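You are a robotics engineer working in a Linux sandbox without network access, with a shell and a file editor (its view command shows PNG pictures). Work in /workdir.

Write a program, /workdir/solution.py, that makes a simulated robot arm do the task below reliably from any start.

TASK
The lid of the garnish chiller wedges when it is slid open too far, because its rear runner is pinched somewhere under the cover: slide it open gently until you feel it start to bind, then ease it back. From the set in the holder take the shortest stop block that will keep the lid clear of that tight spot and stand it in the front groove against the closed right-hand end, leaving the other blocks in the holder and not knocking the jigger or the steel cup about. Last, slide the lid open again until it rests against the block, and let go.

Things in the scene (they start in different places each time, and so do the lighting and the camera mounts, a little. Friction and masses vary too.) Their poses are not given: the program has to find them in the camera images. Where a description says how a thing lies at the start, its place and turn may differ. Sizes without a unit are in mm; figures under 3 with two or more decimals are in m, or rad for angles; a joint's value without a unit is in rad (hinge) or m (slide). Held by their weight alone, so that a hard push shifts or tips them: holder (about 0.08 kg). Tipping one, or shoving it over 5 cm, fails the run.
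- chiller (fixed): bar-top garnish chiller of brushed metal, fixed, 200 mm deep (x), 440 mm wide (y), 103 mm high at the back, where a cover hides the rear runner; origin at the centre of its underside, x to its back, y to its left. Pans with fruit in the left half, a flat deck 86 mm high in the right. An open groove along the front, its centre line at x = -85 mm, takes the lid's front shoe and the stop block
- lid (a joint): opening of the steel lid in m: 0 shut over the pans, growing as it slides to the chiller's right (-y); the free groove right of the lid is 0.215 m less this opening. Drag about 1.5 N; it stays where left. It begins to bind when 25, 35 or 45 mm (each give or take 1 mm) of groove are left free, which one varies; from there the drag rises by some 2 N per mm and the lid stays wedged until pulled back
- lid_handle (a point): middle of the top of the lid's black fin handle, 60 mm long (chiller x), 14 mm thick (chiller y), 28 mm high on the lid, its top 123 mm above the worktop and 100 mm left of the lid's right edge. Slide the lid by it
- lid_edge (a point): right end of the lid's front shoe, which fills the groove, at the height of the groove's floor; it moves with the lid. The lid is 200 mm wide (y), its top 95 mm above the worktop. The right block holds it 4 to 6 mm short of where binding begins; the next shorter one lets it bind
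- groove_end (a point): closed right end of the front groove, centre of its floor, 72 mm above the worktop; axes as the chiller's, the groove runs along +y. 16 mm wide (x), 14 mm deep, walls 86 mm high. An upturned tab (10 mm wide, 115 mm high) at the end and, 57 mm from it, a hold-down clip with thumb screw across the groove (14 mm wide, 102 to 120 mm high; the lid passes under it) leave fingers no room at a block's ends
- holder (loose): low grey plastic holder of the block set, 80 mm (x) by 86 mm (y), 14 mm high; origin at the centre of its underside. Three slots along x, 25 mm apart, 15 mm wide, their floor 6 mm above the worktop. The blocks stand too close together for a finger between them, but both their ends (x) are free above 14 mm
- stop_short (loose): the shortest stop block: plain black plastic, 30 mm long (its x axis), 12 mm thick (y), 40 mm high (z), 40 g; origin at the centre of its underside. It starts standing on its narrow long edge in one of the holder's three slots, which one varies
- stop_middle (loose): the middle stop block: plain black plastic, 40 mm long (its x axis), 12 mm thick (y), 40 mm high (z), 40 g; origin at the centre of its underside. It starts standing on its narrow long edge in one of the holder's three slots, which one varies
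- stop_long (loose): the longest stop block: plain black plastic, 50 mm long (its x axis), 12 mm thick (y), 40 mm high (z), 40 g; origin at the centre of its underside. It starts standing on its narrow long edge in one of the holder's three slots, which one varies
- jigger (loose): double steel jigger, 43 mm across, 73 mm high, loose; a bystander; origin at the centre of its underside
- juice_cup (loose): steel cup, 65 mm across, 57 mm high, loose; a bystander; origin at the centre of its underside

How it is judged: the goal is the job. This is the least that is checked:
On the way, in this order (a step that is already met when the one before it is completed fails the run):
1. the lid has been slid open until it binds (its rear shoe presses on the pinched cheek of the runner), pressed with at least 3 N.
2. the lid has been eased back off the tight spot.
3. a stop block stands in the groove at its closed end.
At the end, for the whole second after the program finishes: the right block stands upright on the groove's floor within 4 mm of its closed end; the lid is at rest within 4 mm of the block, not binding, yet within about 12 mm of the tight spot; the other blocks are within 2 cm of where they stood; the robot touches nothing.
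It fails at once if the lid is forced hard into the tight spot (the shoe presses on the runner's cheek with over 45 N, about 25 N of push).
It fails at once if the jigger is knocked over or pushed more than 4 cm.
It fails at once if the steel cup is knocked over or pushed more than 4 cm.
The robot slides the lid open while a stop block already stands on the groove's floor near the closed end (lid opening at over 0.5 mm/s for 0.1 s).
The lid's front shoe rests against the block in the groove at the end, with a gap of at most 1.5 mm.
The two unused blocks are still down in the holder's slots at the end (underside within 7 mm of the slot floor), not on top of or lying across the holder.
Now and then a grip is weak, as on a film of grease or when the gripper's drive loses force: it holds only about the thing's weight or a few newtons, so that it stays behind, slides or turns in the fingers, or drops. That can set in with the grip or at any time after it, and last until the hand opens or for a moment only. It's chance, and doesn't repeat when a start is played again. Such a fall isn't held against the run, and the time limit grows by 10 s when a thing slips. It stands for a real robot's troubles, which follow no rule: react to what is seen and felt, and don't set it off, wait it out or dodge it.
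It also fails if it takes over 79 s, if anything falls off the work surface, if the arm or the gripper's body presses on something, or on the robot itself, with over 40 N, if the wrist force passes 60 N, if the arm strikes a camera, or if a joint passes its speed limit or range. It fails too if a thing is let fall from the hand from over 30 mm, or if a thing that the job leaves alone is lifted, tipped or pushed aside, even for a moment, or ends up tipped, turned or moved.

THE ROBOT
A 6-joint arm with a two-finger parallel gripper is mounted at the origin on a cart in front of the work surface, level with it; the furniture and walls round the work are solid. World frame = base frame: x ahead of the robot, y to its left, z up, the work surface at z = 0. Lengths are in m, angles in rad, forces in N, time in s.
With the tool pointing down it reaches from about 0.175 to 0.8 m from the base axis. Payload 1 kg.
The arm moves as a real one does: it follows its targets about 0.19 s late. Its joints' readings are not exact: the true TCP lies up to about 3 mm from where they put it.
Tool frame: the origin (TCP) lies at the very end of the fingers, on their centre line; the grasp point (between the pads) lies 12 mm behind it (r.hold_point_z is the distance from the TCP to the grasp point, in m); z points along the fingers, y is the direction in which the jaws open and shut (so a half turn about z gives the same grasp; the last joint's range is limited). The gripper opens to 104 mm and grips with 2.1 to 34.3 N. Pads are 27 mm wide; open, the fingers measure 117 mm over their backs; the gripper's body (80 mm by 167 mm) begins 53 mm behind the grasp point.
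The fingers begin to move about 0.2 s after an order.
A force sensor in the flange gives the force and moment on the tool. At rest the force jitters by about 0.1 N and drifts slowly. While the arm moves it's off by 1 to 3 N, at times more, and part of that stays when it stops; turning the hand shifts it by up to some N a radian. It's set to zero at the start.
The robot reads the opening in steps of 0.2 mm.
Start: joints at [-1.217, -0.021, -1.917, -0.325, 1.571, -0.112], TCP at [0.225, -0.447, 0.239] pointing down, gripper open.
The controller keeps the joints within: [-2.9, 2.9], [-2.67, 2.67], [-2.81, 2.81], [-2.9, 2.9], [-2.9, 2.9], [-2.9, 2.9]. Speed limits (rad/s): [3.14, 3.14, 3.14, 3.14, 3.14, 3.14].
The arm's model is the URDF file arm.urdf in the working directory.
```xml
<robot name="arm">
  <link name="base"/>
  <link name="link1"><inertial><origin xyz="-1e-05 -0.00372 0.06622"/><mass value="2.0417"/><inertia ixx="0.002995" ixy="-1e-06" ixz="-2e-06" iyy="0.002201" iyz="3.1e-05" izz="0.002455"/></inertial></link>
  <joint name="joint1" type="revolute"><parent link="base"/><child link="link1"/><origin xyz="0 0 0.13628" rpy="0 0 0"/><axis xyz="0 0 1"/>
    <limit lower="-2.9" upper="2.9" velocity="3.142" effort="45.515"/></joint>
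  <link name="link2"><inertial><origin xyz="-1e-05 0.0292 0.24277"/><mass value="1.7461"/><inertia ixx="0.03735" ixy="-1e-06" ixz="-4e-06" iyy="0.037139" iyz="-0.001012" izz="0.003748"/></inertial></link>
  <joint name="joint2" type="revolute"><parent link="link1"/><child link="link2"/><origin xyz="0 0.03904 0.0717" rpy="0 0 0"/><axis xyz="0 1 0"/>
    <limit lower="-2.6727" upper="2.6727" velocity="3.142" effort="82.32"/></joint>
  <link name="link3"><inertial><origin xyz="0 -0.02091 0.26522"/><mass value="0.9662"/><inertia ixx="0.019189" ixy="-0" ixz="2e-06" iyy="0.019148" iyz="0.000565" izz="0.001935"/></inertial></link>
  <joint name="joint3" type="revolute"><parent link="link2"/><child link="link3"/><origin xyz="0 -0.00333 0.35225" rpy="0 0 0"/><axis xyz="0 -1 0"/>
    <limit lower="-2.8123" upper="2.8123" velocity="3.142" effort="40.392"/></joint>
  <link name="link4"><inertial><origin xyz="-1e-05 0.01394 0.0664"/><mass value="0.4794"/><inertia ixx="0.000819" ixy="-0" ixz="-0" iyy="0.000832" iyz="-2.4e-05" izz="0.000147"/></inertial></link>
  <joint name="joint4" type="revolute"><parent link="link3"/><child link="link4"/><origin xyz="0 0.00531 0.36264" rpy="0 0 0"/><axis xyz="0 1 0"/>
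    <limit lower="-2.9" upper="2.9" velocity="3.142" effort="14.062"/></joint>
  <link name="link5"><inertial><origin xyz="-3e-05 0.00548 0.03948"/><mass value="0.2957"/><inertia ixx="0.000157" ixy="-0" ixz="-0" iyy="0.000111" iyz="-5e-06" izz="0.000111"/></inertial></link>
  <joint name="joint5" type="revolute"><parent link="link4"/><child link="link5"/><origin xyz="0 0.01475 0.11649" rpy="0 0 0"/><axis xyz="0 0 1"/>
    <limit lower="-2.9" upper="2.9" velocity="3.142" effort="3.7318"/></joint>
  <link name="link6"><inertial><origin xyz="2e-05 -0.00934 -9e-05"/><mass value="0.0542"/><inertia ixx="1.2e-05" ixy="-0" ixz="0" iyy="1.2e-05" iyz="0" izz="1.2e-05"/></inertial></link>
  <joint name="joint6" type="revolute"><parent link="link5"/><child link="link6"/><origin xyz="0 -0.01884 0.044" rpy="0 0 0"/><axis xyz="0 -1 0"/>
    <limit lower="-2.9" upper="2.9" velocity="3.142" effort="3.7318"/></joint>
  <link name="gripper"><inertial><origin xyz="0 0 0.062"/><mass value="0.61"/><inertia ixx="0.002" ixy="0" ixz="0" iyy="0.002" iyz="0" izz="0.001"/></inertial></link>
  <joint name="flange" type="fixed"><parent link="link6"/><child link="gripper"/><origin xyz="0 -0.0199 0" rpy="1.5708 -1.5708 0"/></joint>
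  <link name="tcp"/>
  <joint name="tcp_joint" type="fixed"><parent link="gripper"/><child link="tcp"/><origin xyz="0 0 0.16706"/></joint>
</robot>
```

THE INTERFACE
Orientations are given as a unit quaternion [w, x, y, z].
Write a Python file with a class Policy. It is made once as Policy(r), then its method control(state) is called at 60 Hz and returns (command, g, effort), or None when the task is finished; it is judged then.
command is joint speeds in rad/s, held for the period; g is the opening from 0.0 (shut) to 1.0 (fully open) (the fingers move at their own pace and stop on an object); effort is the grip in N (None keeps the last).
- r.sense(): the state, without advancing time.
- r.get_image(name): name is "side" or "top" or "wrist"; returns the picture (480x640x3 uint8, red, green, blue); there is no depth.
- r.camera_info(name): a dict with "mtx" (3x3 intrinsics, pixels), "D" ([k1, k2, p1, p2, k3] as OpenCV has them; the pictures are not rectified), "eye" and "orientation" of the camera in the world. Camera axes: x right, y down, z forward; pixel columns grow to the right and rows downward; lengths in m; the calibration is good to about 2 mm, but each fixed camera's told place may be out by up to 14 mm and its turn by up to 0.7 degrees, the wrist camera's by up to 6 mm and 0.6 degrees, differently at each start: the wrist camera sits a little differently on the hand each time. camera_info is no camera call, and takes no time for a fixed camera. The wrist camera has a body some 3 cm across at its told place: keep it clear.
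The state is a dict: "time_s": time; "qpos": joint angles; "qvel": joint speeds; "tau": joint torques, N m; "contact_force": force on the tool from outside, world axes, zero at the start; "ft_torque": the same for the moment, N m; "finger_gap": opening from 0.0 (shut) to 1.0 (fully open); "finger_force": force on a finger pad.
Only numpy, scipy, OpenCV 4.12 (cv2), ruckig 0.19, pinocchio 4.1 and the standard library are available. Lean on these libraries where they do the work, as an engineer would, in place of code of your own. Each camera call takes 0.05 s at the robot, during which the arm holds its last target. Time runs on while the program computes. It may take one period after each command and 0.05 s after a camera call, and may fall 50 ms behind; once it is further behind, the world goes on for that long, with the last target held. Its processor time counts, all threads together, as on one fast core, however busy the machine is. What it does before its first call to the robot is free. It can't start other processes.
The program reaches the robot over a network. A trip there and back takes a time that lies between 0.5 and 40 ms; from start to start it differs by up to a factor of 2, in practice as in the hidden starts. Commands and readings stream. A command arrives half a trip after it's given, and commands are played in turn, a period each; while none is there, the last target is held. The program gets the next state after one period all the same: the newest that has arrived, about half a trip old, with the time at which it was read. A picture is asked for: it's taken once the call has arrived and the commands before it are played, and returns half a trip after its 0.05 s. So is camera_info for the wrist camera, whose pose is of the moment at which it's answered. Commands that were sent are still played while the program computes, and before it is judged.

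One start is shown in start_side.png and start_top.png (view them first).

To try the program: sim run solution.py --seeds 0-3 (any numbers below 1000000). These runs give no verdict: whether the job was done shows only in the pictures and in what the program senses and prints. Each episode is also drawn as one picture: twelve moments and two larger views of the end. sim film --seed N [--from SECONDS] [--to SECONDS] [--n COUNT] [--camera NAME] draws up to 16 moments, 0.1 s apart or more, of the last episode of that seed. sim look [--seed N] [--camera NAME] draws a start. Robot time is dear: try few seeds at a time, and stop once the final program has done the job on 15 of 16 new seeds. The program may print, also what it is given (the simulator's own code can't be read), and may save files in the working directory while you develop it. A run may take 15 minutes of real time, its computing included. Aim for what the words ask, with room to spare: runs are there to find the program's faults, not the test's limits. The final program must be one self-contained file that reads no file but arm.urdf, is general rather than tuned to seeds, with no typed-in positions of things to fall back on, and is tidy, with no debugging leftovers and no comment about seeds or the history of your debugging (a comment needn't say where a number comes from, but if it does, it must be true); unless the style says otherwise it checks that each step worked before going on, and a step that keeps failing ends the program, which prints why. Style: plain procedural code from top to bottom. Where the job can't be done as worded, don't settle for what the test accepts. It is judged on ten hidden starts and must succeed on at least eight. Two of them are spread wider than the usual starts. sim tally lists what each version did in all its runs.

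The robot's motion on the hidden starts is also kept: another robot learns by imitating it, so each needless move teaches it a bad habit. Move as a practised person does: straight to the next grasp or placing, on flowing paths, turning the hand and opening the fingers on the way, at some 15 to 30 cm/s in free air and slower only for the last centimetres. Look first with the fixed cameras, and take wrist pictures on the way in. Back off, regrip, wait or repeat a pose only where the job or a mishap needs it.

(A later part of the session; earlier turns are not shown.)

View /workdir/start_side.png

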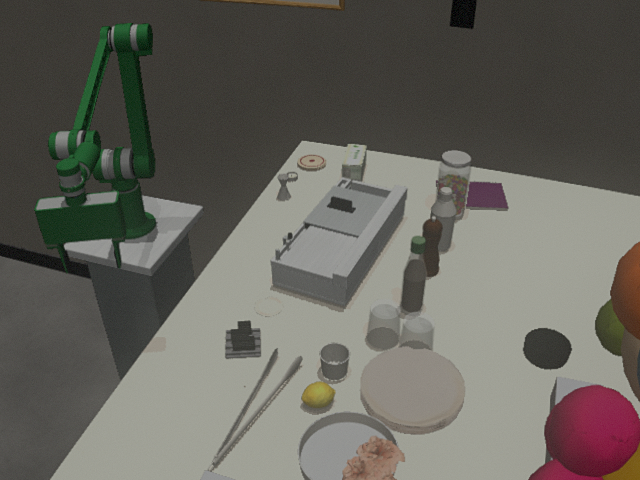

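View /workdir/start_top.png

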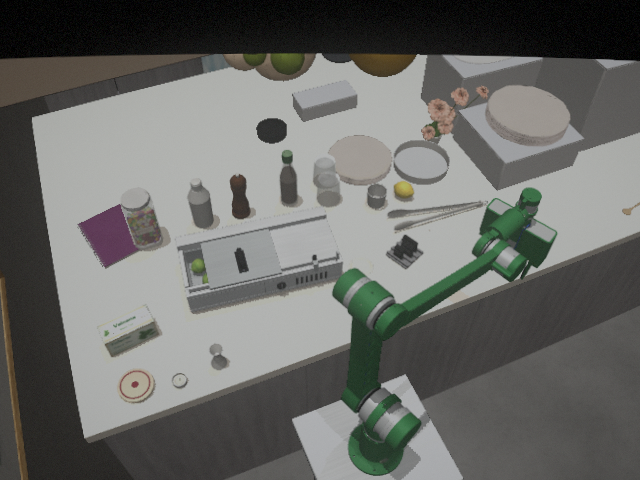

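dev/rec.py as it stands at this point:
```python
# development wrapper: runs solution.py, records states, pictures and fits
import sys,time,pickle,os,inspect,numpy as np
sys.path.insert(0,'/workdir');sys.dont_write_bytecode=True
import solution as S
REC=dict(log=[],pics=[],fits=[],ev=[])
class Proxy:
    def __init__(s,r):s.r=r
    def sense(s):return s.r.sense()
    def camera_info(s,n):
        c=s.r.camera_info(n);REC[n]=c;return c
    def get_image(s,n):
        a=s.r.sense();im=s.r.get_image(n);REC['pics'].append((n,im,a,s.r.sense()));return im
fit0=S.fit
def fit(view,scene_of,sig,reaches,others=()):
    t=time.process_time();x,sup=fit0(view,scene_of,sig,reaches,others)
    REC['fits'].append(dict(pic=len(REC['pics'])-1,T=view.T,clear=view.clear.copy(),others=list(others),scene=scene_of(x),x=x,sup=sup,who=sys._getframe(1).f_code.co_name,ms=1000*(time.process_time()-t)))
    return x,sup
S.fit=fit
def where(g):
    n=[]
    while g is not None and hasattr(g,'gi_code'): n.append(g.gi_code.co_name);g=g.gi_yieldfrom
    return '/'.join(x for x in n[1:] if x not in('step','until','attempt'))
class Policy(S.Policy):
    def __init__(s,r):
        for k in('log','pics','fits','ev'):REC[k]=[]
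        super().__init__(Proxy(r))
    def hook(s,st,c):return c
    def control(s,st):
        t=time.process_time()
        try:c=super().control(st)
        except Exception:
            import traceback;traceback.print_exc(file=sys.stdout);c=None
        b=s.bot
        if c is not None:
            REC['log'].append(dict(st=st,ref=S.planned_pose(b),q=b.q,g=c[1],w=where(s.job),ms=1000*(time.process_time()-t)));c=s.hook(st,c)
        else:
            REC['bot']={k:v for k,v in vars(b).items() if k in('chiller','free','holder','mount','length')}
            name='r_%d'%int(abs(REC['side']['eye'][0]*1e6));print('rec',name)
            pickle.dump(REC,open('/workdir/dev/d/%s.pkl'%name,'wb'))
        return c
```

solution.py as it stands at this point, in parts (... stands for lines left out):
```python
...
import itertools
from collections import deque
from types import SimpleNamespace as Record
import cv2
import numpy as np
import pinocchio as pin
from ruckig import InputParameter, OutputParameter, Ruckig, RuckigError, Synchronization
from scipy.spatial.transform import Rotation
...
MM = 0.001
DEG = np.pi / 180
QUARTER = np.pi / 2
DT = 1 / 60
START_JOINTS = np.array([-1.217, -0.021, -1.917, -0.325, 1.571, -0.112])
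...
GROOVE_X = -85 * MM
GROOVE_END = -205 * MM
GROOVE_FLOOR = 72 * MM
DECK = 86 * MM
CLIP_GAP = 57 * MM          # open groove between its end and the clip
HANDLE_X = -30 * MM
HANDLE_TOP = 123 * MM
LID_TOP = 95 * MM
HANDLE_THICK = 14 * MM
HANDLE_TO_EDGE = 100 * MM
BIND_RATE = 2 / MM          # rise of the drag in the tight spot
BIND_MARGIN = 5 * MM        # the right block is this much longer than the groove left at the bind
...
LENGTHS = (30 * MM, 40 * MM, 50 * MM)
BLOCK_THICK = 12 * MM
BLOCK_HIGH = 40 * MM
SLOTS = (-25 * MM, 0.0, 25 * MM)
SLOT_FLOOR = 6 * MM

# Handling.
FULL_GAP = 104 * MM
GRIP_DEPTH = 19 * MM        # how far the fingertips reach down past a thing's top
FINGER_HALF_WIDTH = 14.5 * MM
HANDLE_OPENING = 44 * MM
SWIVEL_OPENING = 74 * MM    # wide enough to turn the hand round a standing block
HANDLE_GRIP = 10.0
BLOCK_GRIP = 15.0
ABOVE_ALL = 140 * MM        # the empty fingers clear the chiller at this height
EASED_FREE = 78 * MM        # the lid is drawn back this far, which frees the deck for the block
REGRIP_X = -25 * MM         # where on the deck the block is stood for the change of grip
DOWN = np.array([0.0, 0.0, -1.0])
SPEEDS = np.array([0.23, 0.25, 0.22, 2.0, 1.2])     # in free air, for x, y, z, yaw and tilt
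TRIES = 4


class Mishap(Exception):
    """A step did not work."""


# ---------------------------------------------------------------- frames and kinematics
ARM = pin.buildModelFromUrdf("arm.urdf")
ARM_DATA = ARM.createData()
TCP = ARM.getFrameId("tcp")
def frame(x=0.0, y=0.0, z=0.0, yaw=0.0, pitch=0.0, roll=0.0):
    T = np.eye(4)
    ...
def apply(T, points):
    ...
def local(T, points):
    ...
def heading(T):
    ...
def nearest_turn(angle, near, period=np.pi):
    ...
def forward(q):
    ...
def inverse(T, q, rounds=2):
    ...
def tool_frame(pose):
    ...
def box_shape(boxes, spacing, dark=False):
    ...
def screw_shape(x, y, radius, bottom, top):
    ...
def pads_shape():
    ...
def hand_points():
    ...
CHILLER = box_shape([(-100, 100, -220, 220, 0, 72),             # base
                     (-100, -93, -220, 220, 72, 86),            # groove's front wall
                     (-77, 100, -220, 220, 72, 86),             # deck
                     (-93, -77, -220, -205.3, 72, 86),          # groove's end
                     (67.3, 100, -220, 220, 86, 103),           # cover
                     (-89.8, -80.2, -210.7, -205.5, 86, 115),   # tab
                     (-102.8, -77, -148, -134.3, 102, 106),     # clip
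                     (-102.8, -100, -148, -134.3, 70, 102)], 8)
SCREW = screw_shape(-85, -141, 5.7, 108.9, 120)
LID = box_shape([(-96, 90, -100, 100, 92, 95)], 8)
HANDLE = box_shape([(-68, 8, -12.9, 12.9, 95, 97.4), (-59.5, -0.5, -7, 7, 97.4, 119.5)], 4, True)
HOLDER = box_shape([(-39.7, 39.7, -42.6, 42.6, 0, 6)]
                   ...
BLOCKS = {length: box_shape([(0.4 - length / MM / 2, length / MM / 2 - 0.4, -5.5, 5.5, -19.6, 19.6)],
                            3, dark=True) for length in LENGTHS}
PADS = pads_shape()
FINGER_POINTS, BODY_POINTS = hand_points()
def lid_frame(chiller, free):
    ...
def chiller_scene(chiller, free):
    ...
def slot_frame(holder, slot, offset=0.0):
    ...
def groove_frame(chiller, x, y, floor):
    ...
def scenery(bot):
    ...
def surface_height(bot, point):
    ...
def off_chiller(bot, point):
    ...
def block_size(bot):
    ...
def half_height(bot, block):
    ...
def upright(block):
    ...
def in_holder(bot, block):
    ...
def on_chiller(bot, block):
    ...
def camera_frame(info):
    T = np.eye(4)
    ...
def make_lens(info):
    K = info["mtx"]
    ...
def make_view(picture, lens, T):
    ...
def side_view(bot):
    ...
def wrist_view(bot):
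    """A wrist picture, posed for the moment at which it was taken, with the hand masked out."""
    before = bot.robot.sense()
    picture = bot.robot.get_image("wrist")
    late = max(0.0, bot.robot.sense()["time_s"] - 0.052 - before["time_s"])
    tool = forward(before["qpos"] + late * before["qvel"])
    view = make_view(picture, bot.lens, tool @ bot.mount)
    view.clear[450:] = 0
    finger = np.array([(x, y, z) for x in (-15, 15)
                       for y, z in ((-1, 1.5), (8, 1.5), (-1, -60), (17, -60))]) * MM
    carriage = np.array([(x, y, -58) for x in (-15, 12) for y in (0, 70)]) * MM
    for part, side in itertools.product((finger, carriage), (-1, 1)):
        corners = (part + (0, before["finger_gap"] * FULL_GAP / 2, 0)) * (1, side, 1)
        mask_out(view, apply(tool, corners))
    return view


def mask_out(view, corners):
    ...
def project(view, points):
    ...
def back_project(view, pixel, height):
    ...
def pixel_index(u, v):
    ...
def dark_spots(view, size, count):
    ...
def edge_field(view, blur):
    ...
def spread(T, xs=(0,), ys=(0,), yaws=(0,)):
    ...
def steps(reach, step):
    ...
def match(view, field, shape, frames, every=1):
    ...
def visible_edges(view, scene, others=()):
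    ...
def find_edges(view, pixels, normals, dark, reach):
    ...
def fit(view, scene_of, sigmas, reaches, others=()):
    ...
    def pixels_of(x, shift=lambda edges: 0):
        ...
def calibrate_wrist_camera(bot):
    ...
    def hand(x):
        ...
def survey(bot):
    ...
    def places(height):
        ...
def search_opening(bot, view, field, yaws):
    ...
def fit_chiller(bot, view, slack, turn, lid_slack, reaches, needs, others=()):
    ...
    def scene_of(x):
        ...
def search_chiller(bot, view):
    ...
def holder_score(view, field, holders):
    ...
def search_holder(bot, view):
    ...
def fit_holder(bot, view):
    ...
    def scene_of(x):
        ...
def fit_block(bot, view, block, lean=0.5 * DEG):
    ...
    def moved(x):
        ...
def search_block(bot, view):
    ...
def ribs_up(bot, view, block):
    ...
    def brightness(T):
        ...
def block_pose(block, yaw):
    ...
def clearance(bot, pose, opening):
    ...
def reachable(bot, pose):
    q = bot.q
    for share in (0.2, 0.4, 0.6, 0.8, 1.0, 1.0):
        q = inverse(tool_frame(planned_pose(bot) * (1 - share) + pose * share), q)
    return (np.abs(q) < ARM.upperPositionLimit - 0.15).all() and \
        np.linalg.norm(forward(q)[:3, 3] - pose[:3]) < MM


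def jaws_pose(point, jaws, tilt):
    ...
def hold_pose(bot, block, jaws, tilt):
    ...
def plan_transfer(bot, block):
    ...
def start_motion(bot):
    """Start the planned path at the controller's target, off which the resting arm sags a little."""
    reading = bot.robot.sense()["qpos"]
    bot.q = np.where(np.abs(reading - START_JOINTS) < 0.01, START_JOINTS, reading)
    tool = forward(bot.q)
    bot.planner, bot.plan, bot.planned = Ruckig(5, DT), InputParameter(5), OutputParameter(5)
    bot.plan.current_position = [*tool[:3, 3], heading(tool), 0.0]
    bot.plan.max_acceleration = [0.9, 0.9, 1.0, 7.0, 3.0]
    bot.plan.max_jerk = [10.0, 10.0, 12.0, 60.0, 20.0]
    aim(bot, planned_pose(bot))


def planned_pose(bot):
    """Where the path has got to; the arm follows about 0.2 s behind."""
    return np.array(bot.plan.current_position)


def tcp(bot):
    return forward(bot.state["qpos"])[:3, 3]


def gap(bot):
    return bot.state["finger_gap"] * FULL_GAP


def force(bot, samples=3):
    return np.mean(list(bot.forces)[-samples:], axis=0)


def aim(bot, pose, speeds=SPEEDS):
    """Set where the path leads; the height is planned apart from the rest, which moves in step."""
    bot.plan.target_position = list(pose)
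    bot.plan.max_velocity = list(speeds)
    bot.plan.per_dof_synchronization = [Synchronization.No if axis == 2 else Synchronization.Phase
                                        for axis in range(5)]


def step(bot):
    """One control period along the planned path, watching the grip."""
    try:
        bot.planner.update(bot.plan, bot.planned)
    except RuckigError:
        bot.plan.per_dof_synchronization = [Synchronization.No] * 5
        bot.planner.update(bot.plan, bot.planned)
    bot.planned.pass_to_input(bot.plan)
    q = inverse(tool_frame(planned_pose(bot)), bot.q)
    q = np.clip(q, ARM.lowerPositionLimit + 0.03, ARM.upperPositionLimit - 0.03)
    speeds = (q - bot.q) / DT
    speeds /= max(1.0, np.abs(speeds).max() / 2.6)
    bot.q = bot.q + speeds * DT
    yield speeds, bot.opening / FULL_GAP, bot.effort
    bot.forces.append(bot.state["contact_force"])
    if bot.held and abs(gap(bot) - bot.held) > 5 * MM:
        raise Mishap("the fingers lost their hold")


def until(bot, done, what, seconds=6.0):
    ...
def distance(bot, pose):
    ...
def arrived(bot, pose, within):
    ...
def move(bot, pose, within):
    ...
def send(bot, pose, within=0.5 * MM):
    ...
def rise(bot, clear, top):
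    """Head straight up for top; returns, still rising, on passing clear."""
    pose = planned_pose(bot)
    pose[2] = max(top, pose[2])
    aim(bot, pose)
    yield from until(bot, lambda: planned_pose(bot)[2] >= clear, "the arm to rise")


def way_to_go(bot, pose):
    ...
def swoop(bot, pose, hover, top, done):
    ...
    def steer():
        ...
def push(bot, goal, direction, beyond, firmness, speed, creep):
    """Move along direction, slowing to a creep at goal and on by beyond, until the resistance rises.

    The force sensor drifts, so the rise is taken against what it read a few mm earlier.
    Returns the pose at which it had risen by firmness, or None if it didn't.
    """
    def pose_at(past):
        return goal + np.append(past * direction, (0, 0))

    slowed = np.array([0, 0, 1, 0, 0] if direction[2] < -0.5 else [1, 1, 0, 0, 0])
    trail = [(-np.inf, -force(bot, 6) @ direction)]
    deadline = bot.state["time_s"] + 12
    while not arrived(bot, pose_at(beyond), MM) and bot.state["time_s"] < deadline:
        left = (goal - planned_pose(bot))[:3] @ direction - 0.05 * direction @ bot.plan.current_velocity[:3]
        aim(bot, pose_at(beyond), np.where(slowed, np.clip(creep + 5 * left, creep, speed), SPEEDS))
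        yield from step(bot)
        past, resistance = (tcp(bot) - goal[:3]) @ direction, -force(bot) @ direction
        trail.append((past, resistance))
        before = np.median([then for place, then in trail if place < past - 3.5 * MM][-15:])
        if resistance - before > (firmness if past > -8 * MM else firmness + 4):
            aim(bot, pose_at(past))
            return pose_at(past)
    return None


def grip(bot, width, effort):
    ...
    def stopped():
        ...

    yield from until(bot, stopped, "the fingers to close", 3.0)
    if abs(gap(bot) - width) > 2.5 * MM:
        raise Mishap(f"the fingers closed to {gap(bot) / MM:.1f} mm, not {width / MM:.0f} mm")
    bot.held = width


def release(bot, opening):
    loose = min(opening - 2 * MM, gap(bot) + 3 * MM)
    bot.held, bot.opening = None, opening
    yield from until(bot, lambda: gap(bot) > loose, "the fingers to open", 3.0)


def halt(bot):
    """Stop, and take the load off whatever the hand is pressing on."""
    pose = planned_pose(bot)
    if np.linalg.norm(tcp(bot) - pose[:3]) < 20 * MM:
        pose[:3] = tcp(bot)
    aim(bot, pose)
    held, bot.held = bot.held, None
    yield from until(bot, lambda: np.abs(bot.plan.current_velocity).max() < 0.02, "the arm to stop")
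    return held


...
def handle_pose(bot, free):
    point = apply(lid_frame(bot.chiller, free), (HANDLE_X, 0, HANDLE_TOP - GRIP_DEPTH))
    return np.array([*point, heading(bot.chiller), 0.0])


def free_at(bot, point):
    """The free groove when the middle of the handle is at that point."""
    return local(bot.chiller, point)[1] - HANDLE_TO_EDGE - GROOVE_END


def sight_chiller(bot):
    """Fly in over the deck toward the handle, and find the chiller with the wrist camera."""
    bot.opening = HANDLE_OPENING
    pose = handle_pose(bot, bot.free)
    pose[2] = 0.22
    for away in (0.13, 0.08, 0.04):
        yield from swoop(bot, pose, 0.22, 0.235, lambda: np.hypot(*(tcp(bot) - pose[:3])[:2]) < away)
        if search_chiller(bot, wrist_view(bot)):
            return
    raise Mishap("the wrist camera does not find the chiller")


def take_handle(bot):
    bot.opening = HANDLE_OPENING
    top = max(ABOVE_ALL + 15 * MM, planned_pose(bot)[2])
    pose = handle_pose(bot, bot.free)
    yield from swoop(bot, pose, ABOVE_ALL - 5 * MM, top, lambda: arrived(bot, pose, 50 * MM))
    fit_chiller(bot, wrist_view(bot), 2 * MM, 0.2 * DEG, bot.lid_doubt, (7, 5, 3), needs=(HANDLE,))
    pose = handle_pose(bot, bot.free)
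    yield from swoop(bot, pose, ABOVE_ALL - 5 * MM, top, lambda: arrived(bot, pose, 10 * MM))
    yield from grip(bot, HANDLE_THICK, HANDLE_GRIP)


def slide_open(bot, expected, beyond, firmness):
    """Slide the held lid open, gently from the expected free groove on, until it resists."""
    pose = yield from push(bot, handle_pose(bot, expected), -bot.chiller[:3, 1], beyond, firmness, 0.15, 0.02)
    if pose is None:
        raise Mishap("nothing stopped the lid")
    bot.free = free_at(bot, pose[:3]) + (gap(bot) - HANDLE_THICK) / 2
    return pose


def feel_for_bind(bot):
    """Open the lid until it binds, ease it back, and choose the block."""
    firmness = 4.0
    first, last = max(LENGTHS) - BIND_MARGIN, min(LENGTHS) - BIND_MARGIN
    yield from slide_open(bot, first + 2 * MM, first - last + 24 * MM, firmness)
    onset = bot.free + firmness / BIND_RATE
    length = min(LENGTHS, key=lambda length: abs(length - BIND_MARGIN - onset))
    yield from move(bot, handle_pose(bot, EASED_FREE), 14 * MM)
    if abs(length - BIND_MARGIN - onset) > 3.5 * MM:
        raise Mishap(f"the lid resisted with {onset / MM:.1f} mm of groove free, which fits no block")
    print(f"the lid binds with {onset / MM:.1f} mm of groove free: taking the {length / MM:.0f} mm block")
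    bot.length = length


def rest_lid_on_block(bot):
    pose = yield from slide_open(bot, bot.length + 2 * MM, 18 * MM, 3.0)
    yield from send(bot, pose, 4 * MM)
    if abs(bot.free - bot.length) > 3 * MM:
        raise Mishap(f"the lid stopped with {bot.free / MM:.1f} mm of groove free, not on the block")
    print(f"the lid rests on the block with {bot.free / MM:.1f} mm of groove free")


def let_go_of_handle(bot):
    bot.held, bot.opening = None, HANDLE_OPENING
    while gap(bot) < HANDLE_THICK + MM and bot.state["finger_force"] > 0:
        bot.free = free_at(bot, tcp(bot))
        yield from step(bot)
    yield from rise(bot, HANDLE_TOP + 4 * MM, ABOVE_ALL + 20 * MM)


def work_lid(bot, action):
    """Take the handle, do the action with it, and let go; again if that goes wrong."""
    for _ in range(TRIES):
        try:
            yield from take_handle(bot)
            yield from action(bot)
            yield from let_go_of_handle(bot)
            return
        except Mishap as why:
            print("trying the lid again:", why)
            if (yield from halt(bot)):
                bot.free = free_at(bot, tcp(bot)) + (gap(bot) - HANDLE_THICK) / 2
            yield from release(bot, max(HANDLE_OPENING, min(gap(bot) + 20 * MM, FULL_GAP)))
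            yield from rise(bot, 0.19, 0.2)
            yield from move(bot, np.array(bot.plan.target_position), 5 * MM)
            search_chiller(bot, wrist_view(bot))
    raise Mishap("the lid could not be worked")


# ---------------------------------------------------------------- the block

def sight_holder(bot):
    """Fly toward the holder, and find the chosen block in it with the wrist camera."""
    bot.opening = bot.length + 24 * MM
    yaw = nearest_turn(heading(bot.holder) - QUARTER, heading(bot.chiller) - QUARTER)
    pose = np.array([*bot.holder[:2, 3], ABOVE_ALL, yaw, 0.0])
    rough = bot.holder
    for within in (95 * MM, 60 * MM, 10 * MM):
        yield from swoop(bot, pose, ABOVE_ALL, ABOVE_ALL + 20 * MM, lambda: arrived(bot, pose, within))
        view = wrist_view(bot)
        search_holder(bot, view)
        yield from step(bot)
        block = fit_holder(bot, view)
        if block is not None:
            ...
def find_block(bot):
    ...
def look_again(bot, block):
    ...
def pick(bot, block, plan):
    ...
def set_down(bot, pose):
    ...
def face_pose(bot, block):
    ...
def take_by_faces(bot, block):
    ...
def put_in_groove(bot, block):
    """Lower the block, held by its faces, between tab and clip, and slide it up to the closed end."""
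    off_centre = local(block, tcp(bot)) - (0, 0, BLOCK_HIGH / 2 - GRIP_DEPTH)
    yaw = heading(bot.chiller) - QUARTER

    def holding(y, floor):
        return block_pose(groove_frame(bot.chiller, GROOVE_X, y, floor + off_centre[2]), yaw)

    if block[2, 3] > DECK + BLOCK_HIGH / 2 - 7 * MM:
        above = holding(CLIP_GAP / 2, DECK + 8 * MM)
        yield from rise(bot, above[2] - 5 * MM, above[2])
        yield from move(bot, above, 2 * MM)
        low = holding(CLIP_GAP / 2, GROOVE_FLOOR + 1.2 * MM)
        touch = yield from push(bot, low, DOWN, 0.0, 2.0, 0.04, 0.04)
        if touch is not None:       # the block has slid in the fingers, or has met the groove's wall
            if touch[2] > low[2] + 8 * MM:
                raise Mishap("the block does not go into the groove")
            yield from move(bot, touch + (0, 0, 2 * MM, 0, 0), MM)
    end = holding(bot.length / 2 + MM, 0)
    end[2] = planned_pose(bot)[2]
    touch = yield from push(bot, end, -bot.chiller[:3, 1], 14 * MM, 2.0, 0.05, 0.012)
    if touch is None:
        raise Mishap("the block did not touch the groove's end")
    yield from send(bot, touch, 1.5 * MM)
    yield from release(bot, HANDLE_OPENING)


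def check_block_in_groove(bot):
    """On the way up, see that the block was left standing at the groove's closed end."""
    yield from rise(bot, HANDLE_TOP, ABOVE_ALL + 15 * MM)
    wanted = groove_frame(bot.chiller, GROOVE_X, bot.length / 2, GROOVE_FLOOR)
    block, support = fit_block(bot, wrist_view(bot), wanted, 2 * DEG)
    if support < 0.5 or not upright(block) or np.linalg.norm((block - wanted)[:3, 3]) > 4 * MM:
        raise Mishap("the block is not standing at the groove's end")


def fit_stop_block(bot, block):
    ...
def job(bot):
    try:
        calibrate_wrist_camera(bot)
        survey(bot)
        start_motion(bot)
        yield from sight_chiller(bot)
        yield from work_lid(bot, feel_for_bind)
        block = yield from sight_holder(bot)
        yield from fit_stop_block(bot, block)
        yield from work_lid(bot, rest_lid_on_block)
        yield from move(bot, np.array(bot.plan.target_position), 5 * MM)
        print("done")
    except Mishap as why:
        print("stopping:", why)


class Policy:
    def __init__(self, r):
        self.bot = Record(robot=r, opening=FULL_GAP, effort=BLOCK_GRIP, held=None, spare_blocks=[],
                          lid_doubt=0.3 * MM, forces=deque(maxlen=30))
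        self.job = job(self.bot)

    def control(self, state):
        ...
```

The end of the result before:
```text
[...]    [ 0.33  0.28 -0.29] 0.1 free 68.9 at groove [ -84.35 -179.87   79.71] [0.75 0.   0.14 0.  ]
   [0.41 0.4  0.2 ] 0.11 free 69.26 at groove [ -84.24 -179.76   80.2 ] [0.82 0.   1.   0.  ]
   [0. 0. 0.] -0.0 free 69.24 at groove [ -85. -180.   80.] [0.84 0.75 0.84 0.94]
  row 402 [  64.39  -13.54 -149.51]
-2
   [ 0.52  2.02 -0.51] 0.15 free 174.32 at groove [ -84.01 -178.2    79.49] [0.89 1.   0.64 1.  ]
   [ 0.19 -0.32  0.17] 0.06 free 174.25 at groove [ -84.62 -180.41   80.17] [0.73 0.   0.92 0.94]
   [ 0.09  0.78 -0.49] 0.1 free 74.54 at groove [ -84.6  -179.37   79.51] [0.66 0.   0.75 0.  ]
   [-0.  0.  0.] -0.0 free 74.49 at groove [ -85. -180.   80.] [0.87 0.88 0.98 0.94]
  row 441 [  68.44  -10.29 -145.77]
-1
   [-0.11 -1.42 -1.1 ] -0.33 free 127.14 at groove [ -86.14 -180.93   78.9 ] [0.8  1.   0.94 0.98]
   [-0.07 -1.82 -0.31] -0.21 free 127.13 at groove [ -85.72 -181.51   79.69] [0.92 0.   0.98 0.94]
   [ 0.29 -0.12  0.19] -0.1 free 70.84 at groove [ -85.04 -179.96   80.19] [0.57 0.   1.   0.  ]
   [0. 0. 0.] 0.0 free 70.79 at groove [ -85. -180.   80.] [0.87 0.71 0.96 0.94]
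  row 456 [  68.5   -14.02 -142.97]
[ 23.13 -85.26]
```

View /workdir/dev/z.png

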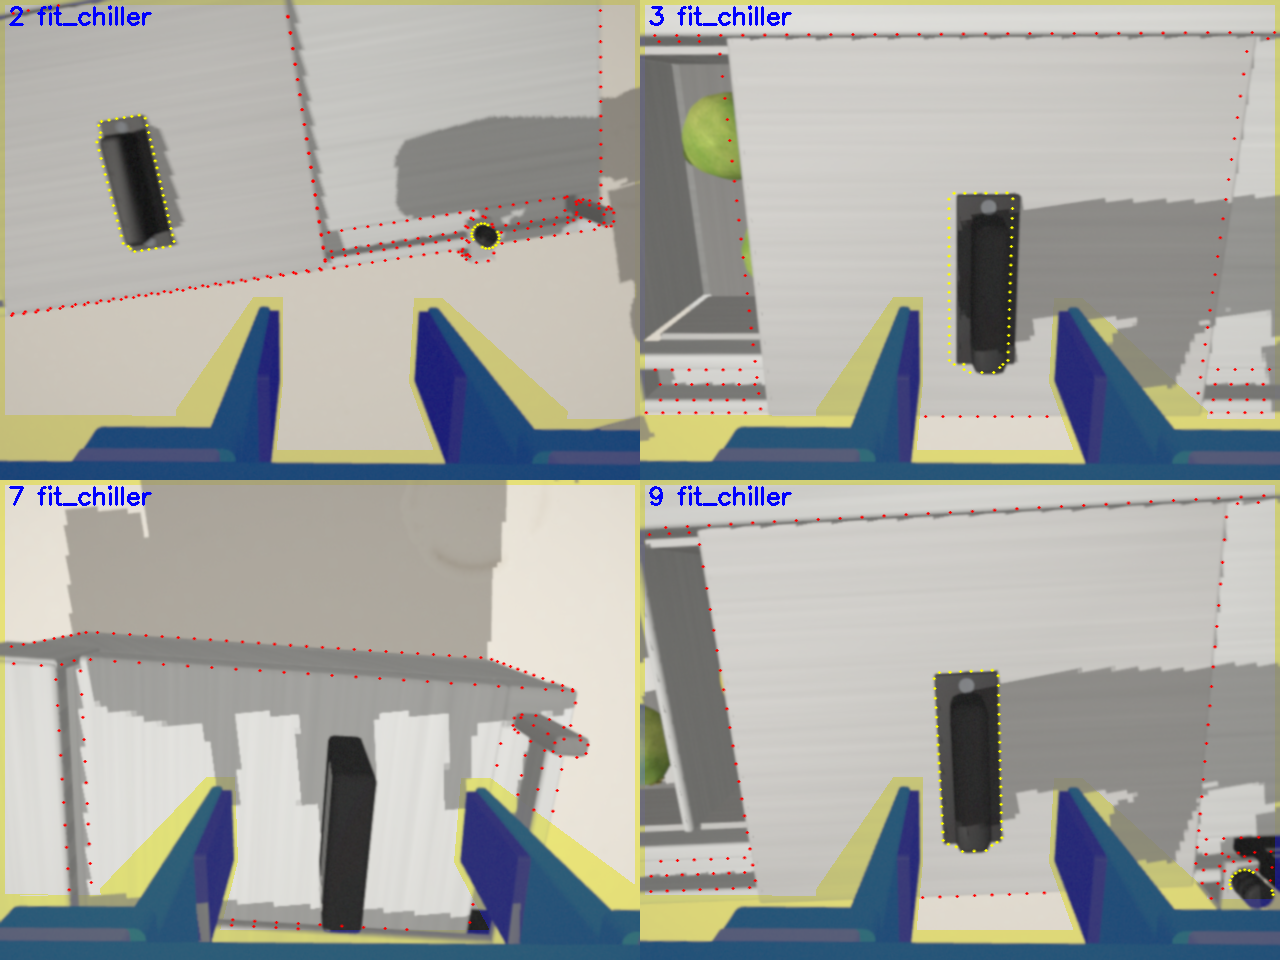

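```bash
cd /workdir; python3 - <<'E'
s=open('solution.py').read()
def rep(a,b):
    global s
    assert s.count(a)>=1,a
    s=s.replace(a,b)
def between(a,b,new):
    global s
    i=s.index(a);j=s.index(b,i);s=s[:i]+new+s[j:]
rep("GRIP_DEPTH = 19 * MM        # how far the fingertips reach down past a thing's top","GRIP_DEPTH = 22 * MM        # how far the fingertips reach down past a block's top\nHANDLE_DEPTH = 19 * MM")
rep("HANDLE_TOP - GRIP_DEPTH","HANDLE_TOP - HANDLE_DEPTH")
rep("    view.clear[450:] = 0\n","    body = np.array([(x, y, -85) for x in (0, 24.5) for y in (-84, 84)]) * MM\n    mask_out(view, apply(tool, body))\n")
between("    bot.planner, bot.plan, bot.planned","def tcp(bot)",'''    start = np.array([*tool[:3, 3], heading(tool), 0.0])
    bot.tracks = []
    for axes in ([0, 1, 3, 4], [2]):        # the height is planned apart from the rest
        plan = InputParameter(len(axes))
        plan.current_position = start[axes]
        plan.max_acceleration, plan.max_jerk = ACCELERATIONS[axes], JERKS[axes]
        bot.tracks.append((axes, Ruckig(len(axes), DT), plan, OutputParameter(len(axes))))
    bot.path, bot.path_speed = start, np.zeros(5)       # the arm follows about 0.2 s behind
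    aim(bot, start)


''')
between("def aim(bot","    q = inverse(tool_frame(planned_pose(bot)), bot.q)\n    q = np.clip",'''def aim(bot, pose, speeds=SPEEDS):
    """Set where the path leads."""
    bot.goal = np.array(pose)
    for axes, _, plan, _ in bot.tracks:
        plan.target_position, plan.max_velocity = bot.goal[axes], speeds[axes]
        plan.synchronization = Synchronization.Phase


def step(bot):
    """One control period along the planned path, watching the grip."""
    bot.path, bot.path_speed = np.zeros(5), np.zeros(5)
    for axes, planner, plan, out in bot.tracks:
        try:
            planner.update(plan, out)
        except RuckigError:
            plan.synchronization = Synchronization.No
            planner.update(plan, out)
        out.pass_to_input(plan)
        bot.path[axes], bot.path_speed[axes] = out.new_position, out.new_velocity
''')
rep("SPEEDS = np.array([0.23, 0.25, 0.22, 2.0, 1.2])     # in free air, for x, y, z, yaw and tilt\nTRIES = 4\n",'''TRIES = 4

# Limits of the path in free air, for x, y, z, yaw and tilt.
SPEEDS = np.array([0.22, 0.24, 0.22, 2.0, 1.2])
ACCELERATIONS = np.array([0.9, 0.9, 1.0, 7.0, 3.0])
JERKS = np.array([10.0, 10.0, 12.0, 60.0, 20.0])
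''')
rep("pose = planned_pose(bot)\n","pose = bot.path.copy()\n")
rep("planned_pose(bot)","bot.path")
rep("direction @ bot.plan.current_velocity[:3]","bot.path_speed[:3] @ direction")
rep("bot.plan.current_velocity","bot.path_speed")
rep("np.array(bot.plan.target_position)","bot.goal")
between("def sight_chiller","def slide_open",'''def sight_chiller(bot):
    """Fly in toward the handle, and find the chiller in a picture taken between handle and clip."""
    bot.opening = HANDLE_OPENING
    middle = GROOVE_END + (CLIP_GAP + bot.free + HANDLE_TO_EDGE) / 2
    pose = handle_pose(bot, bot.free) + np.append(25 * MM * bot.chiller[:3, 0], (0, 0))
    pose[2] = 0.23
    yield from swoop(bot, pose, pose[2], pose[2], lambda: local(bot.chiller, tcp(bot))[1] > middle - 10 * MM)
    if not search_chiller(bot, wrist_view(bot)):
        yield from overlook_chiller(bot)


def overlook_chiller(bot):
    """Find the chiller and its lid from high above."""
    for height in (0.29, 0.35):
        point = apply(bot.chiller, (HANDLE_X, -0.05, height))
        yield from rise(bot, ABOVE_ALL, height)
        yield from move(bot, np.array([*point, heading(bot.chiller), 0.0]), 5 * MM)
        if search_chiller(bot, wrist_view(bot)):
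            return
    raise Mishap("the wrist camera does not find the chiller")


def take_handle(bot):
    """Come down on the handle, looking on the way, and grip it."""
    bot.opening = HANDLE_OPENING
    hover = HANDLE_TOP + 12 * MM
    top = max(hover + 20 * MM, bot.path[2])
    pose = handle_pose(bot, bot.free)
    yield from swoop(bot, pose, hover, top, lambda: arrived(bot, pose, 50 * MM))
    if not fit_chiller(bot, wrist_view(bot), 4 * MM, 0.4 * DEG, 0.4 * MM, (18, 12, 7, 4, 3), needs=(HANDLE,)):
        raise Mishap("the handle is not where it should be")
    pose = handle_pose(bot, bot.free)
    yield from swoop(bot, pose, hover, top, lambda: arrived(bot, pose, 10 * MM))
    yield from grip(bot, HANDLE_THICK, HANDLE_GRIP)


def held_lid_free(bot):
    """The free groove while the lid is pushed open; if the fingers give way, the lid lags."""
    return free_at(bot, tcp(bot)) + (gap(bot) - HANDLE_THICK) / 2


''')
rep("bot.free = free_at(bot, pose[:3]) + (gap(bot) - HANDLE_THICK) / 2","bot.free = held_lid_free(bot)")
between("    print(f\"the lid rests","# ---------------------------------------------------------------- the block",'''

def let_go_of_handle(bot):
    yield from release(bot, HANDLE_OPENING)
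    bot.free = free_at(bot, bot.released_at)
    yield from rise(bot, HANDLE_TOP + 4 * MM, ABOVE_ALL + 20 * MM)


def check_lid_on_block(bot):
    """With the hand clear of it, see that the lid has stayed against the block."""
    yield from move(bot, bot.goal, 6 * MM)
    seen = fit_chiller(bot, wrist_view(bot), 0.3 * MM, 0.1 * DEG, 4 * MM, (14, 8, 4, 3), needs=(HANDLE,))
    if not seen or abs(bot.free - bot.length) > 3 * MM:
        raise Mishap("the lid did not stay against the block")
    print(f"the lid rests on the block with {bot.free / MM:.1f} mm of groove free")


def work_lid(bot, *actions):
    """Take the handle and do the actions in turn; start again if one goes wrong."""
    for _ in range(TRIES):
        try:
            yield from take_handle(bot)
            for action in actions:
                yield from action(bot)
            return
        except Mishap as why:
            print("trying the lid again:", why)
            held = yield from halt(bot)
            if held:
                bot.free = held_lid_free(bot)
            yield from release(bot, np.clip(gap(bot) + 10 * MM, HANDLE_OPENING, FULL_GAP))
            if not held:
                yield from overlook_chiller(bot)
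    raise Mishap("the lid could not be worked")


''')
rep('''def release(bot, opening):
    loose = min(opening - 2 * MM, gap(bot) + 3 * MM)
    bot.held, bot.opening = None, opening
    yield from until(bot, lambda: gap(bot) > loose, "the fingers to open", 3.0)
''','''def release(bot, opening):
    """Open the fingers; returns, as they come free, where the TCP was when they let go."""
    start = gap(bot)
    bot.held, bot.opening = None, opening
    yield from until(bot, lambda: gap(bot) > min(opening - 2 * MM, start + MM), "the fingers to open", 3.0)
    return tcp(bot)
''')
rep('''    yield from release(bot, HANDLE_OPENING)
    bot.free = free_at(bot, bot.released_at)
''','''    bot.free = free_at(bot, (yield from release(bot, HANDLE_OPENING)))
''')
between("        yield from work_lid(bot, feel_for_bind)","        print(\"done\")",'''        yield from work_lid(bot, feel_for_bind, let_go_of_handle)
        block = yield from sight_holder(bot)
        yield from fit_stop_block(bot, block)
        yield from work_lid(bot, rest_lid_on_block, let_go_of_handle, check_lid_on_block)
''')
rep("lid_doubt=0.3 * MM, ","")
between("        if touch is not None:       # the block has slid","def check_block_in_groove",'''        if touch is not None:       # the block has slid in the fingers, or it is caught on something
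            if touch[2] > low[2] + 6 * MM and not held_block_on_floor(bot):
                raise Mishap("the block does not go into the groove")
            yield from move(bot, touch + (0, 0, 2 * MM, 0, 0), MM)
    end = holding(bot.length / 2 + MM, 0)
    end[2] = bot.goal[2]
    touch = yield from push(bot, end, -bot.chiller[:3, 1], 8 * MM, 2.0, 0.05, 0.012)
    if touch is not None:
        yield from send(bot, touch, 1.5 * MM)
    yield from release(bot, HANDLE_OPENING)


def held_block_on_floor(bot):
    """Whether the block, lowered between tab and clip, is seen to be down on the groove's floor."""
    view = wrist_view(bot)

    def support(level):
        block = groove_frame(bot.chiller, GROOVE_X, CLIP_GAP / 2, level)
        return fit(view, lambda x: [(BLOCKS[bot.length], block @ frame(*x))], [0.7 * MM] * 3, (5, 4),
                   scenery(bot))[1][0]

    return support(GROOVE_FLOOR) > max(0.6, support(DECK))


''')
open('solution.py','w').write(s)
r=open('dev/rec.py').read()
r=r.replace("S.planned_pose(b)","b.path.copy()").replace("g=c[1],","g=c[1],held=b.held,eff=b.effort,")
r=r.replace("            name='r_","""            w=[l['st']['time_s'] for l in REC['log'] if l['held'] and l['st']['finger_force']<.6*l['eff']]
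            if w:print('weak/lost from %.2f to %.2f (%d ticks)'%(w[0],w[-1],len(w)),[l['w'] for l in REC['log'] if l['st']['time_s']==w[0]][:1])
            print('min supports',[(f['who'][4:9],round(float(f['sup'][0 if f['who'] not in('fit_holder',) else 1+f['sup'][1:].argmin()]),2)) for f in REC['fits']][:14])
            name='r_""")
open('dev/rec.py','w').write(r)
E
cat > dev/drop.py <<'E'
# development only: fakes a dropped block by opening the fingers a little at a random moment
import sys,os,numpy as np;sys.path.insert(0,'/workdir/dev');sys.dont_write_bytecode=True
import rec
PLAN=eval(open('/workdir/dev/dropplan.txt').read())
class Policy(rec.Policy):
    t0=None;n=0;was=None
    def hook(s,st,c):
        b=s.bot
        if s.t0 is None:
            k=int(open('/workdir/dev/dropn.txt').read()) if not hasattr(s,'k') else s.k
            if not hasattr(s,'k'):
                k=int(abs(rec.REC['side']['eye'][1]*1e6))%len(PLAN);s.k=k
            if b.held and not s.was:
                s.n+=1
                if s.n==PLAN[s.k][0]:s.t0=st['time_s']+PLAN[s.k][1];s.w=b.held;print('fake drop',PLAN[s.k],'at %.2f'%s.t0)
            s.was=b.held
        if s.t0 is not None and s.t0<=st['time_s']<s.t0+(PLAN[s.k][2] if len(PLAN[s.k])>2 else .35):
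            return c[0],(s.w+.0015)/.104,c[2]
        return c
E
echo 0 > dev/dropn.txt; echo "[(2,1.0)]" > dev/dropplan.txt;  sim run dev/drop.py --seeds 8-9
(for s in $(seq 12 59); do sim look --seed $s --camera side >/dev/null; mv $(ls -t pics/look* | head -1) dev/looks/side_$s.png; done)
```

```text
seed 8: ran (38.12 s, 1.2 s of it while the program computed)
  peaks (forces smoothed over 0.04 s; joint_speed as a share of its limit): {'wrist_N': 26.57, 'joint_speed': 0.63}
  printed:
    the lid binds with 26.6 mm of groove free: taking the 30 mm block
    fake drop (2, 1.0) at 11.83
    trying the block again: the fingers lost their hold
    trying the block again: the fingers lost their hold
    the lid rests on the block with 31.2 mm of groove free
    done
    weak/lost from 12.05 to 29.57 (94 ticks) ['fit_stop_block/set_down/swoop']
    min supports [('brate', 0.95), ('chill', 0.68), ('chill', 0.72), ('chill', 0.79), ('holde', 0.7), ('holde', 0.96), ('holde', 0.0), ('block', 0.4), ('block', 0.38), ('block', 0.58), ('block', 0.66), ('block', 0.4), ('block', 0.4), ('block', 0.3)]
    rec r_1008079
seed 9: ran (41.83 s, 1.18 s of it while the program computed)
  peaks (forces smoothed over 0.04 s; joint_speed as a share of its limit): {'wrist_N': 13.68, 'joint_speed': 0.68}
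  printed:
    the lid binds with 25.7 mm of groove free: taking the 30 mm block
    fake drop (2, 1.0) at 12.62
    trying the block again: the fingers lost their hold
    the lid rests on the block with 31.7 mm of groove free
    done
    weak/lost from 12.83 to 13.22 (24 ticks) ['fit_stop_block/set_down/swoop']
    min supports [('brate', 0.77), ('chill', 0.91), ('chill', 0.7), ('chill', 0.94), ('holde', 0.86), ('holde', 1.0), ('holde', 0.0), ('block', 0.22), ('block', 0.28), ('block', 0.46), ('block', 0.44), ('block', 0.28), ('block', 0.32), ('block', 0.34)]
    rec r_999091
seed 8 drawn, picture: /workdir/pics/film_15_8.png
seed 9 drawn, picture: /workdir/pics/film_15_9.png
2 run
```

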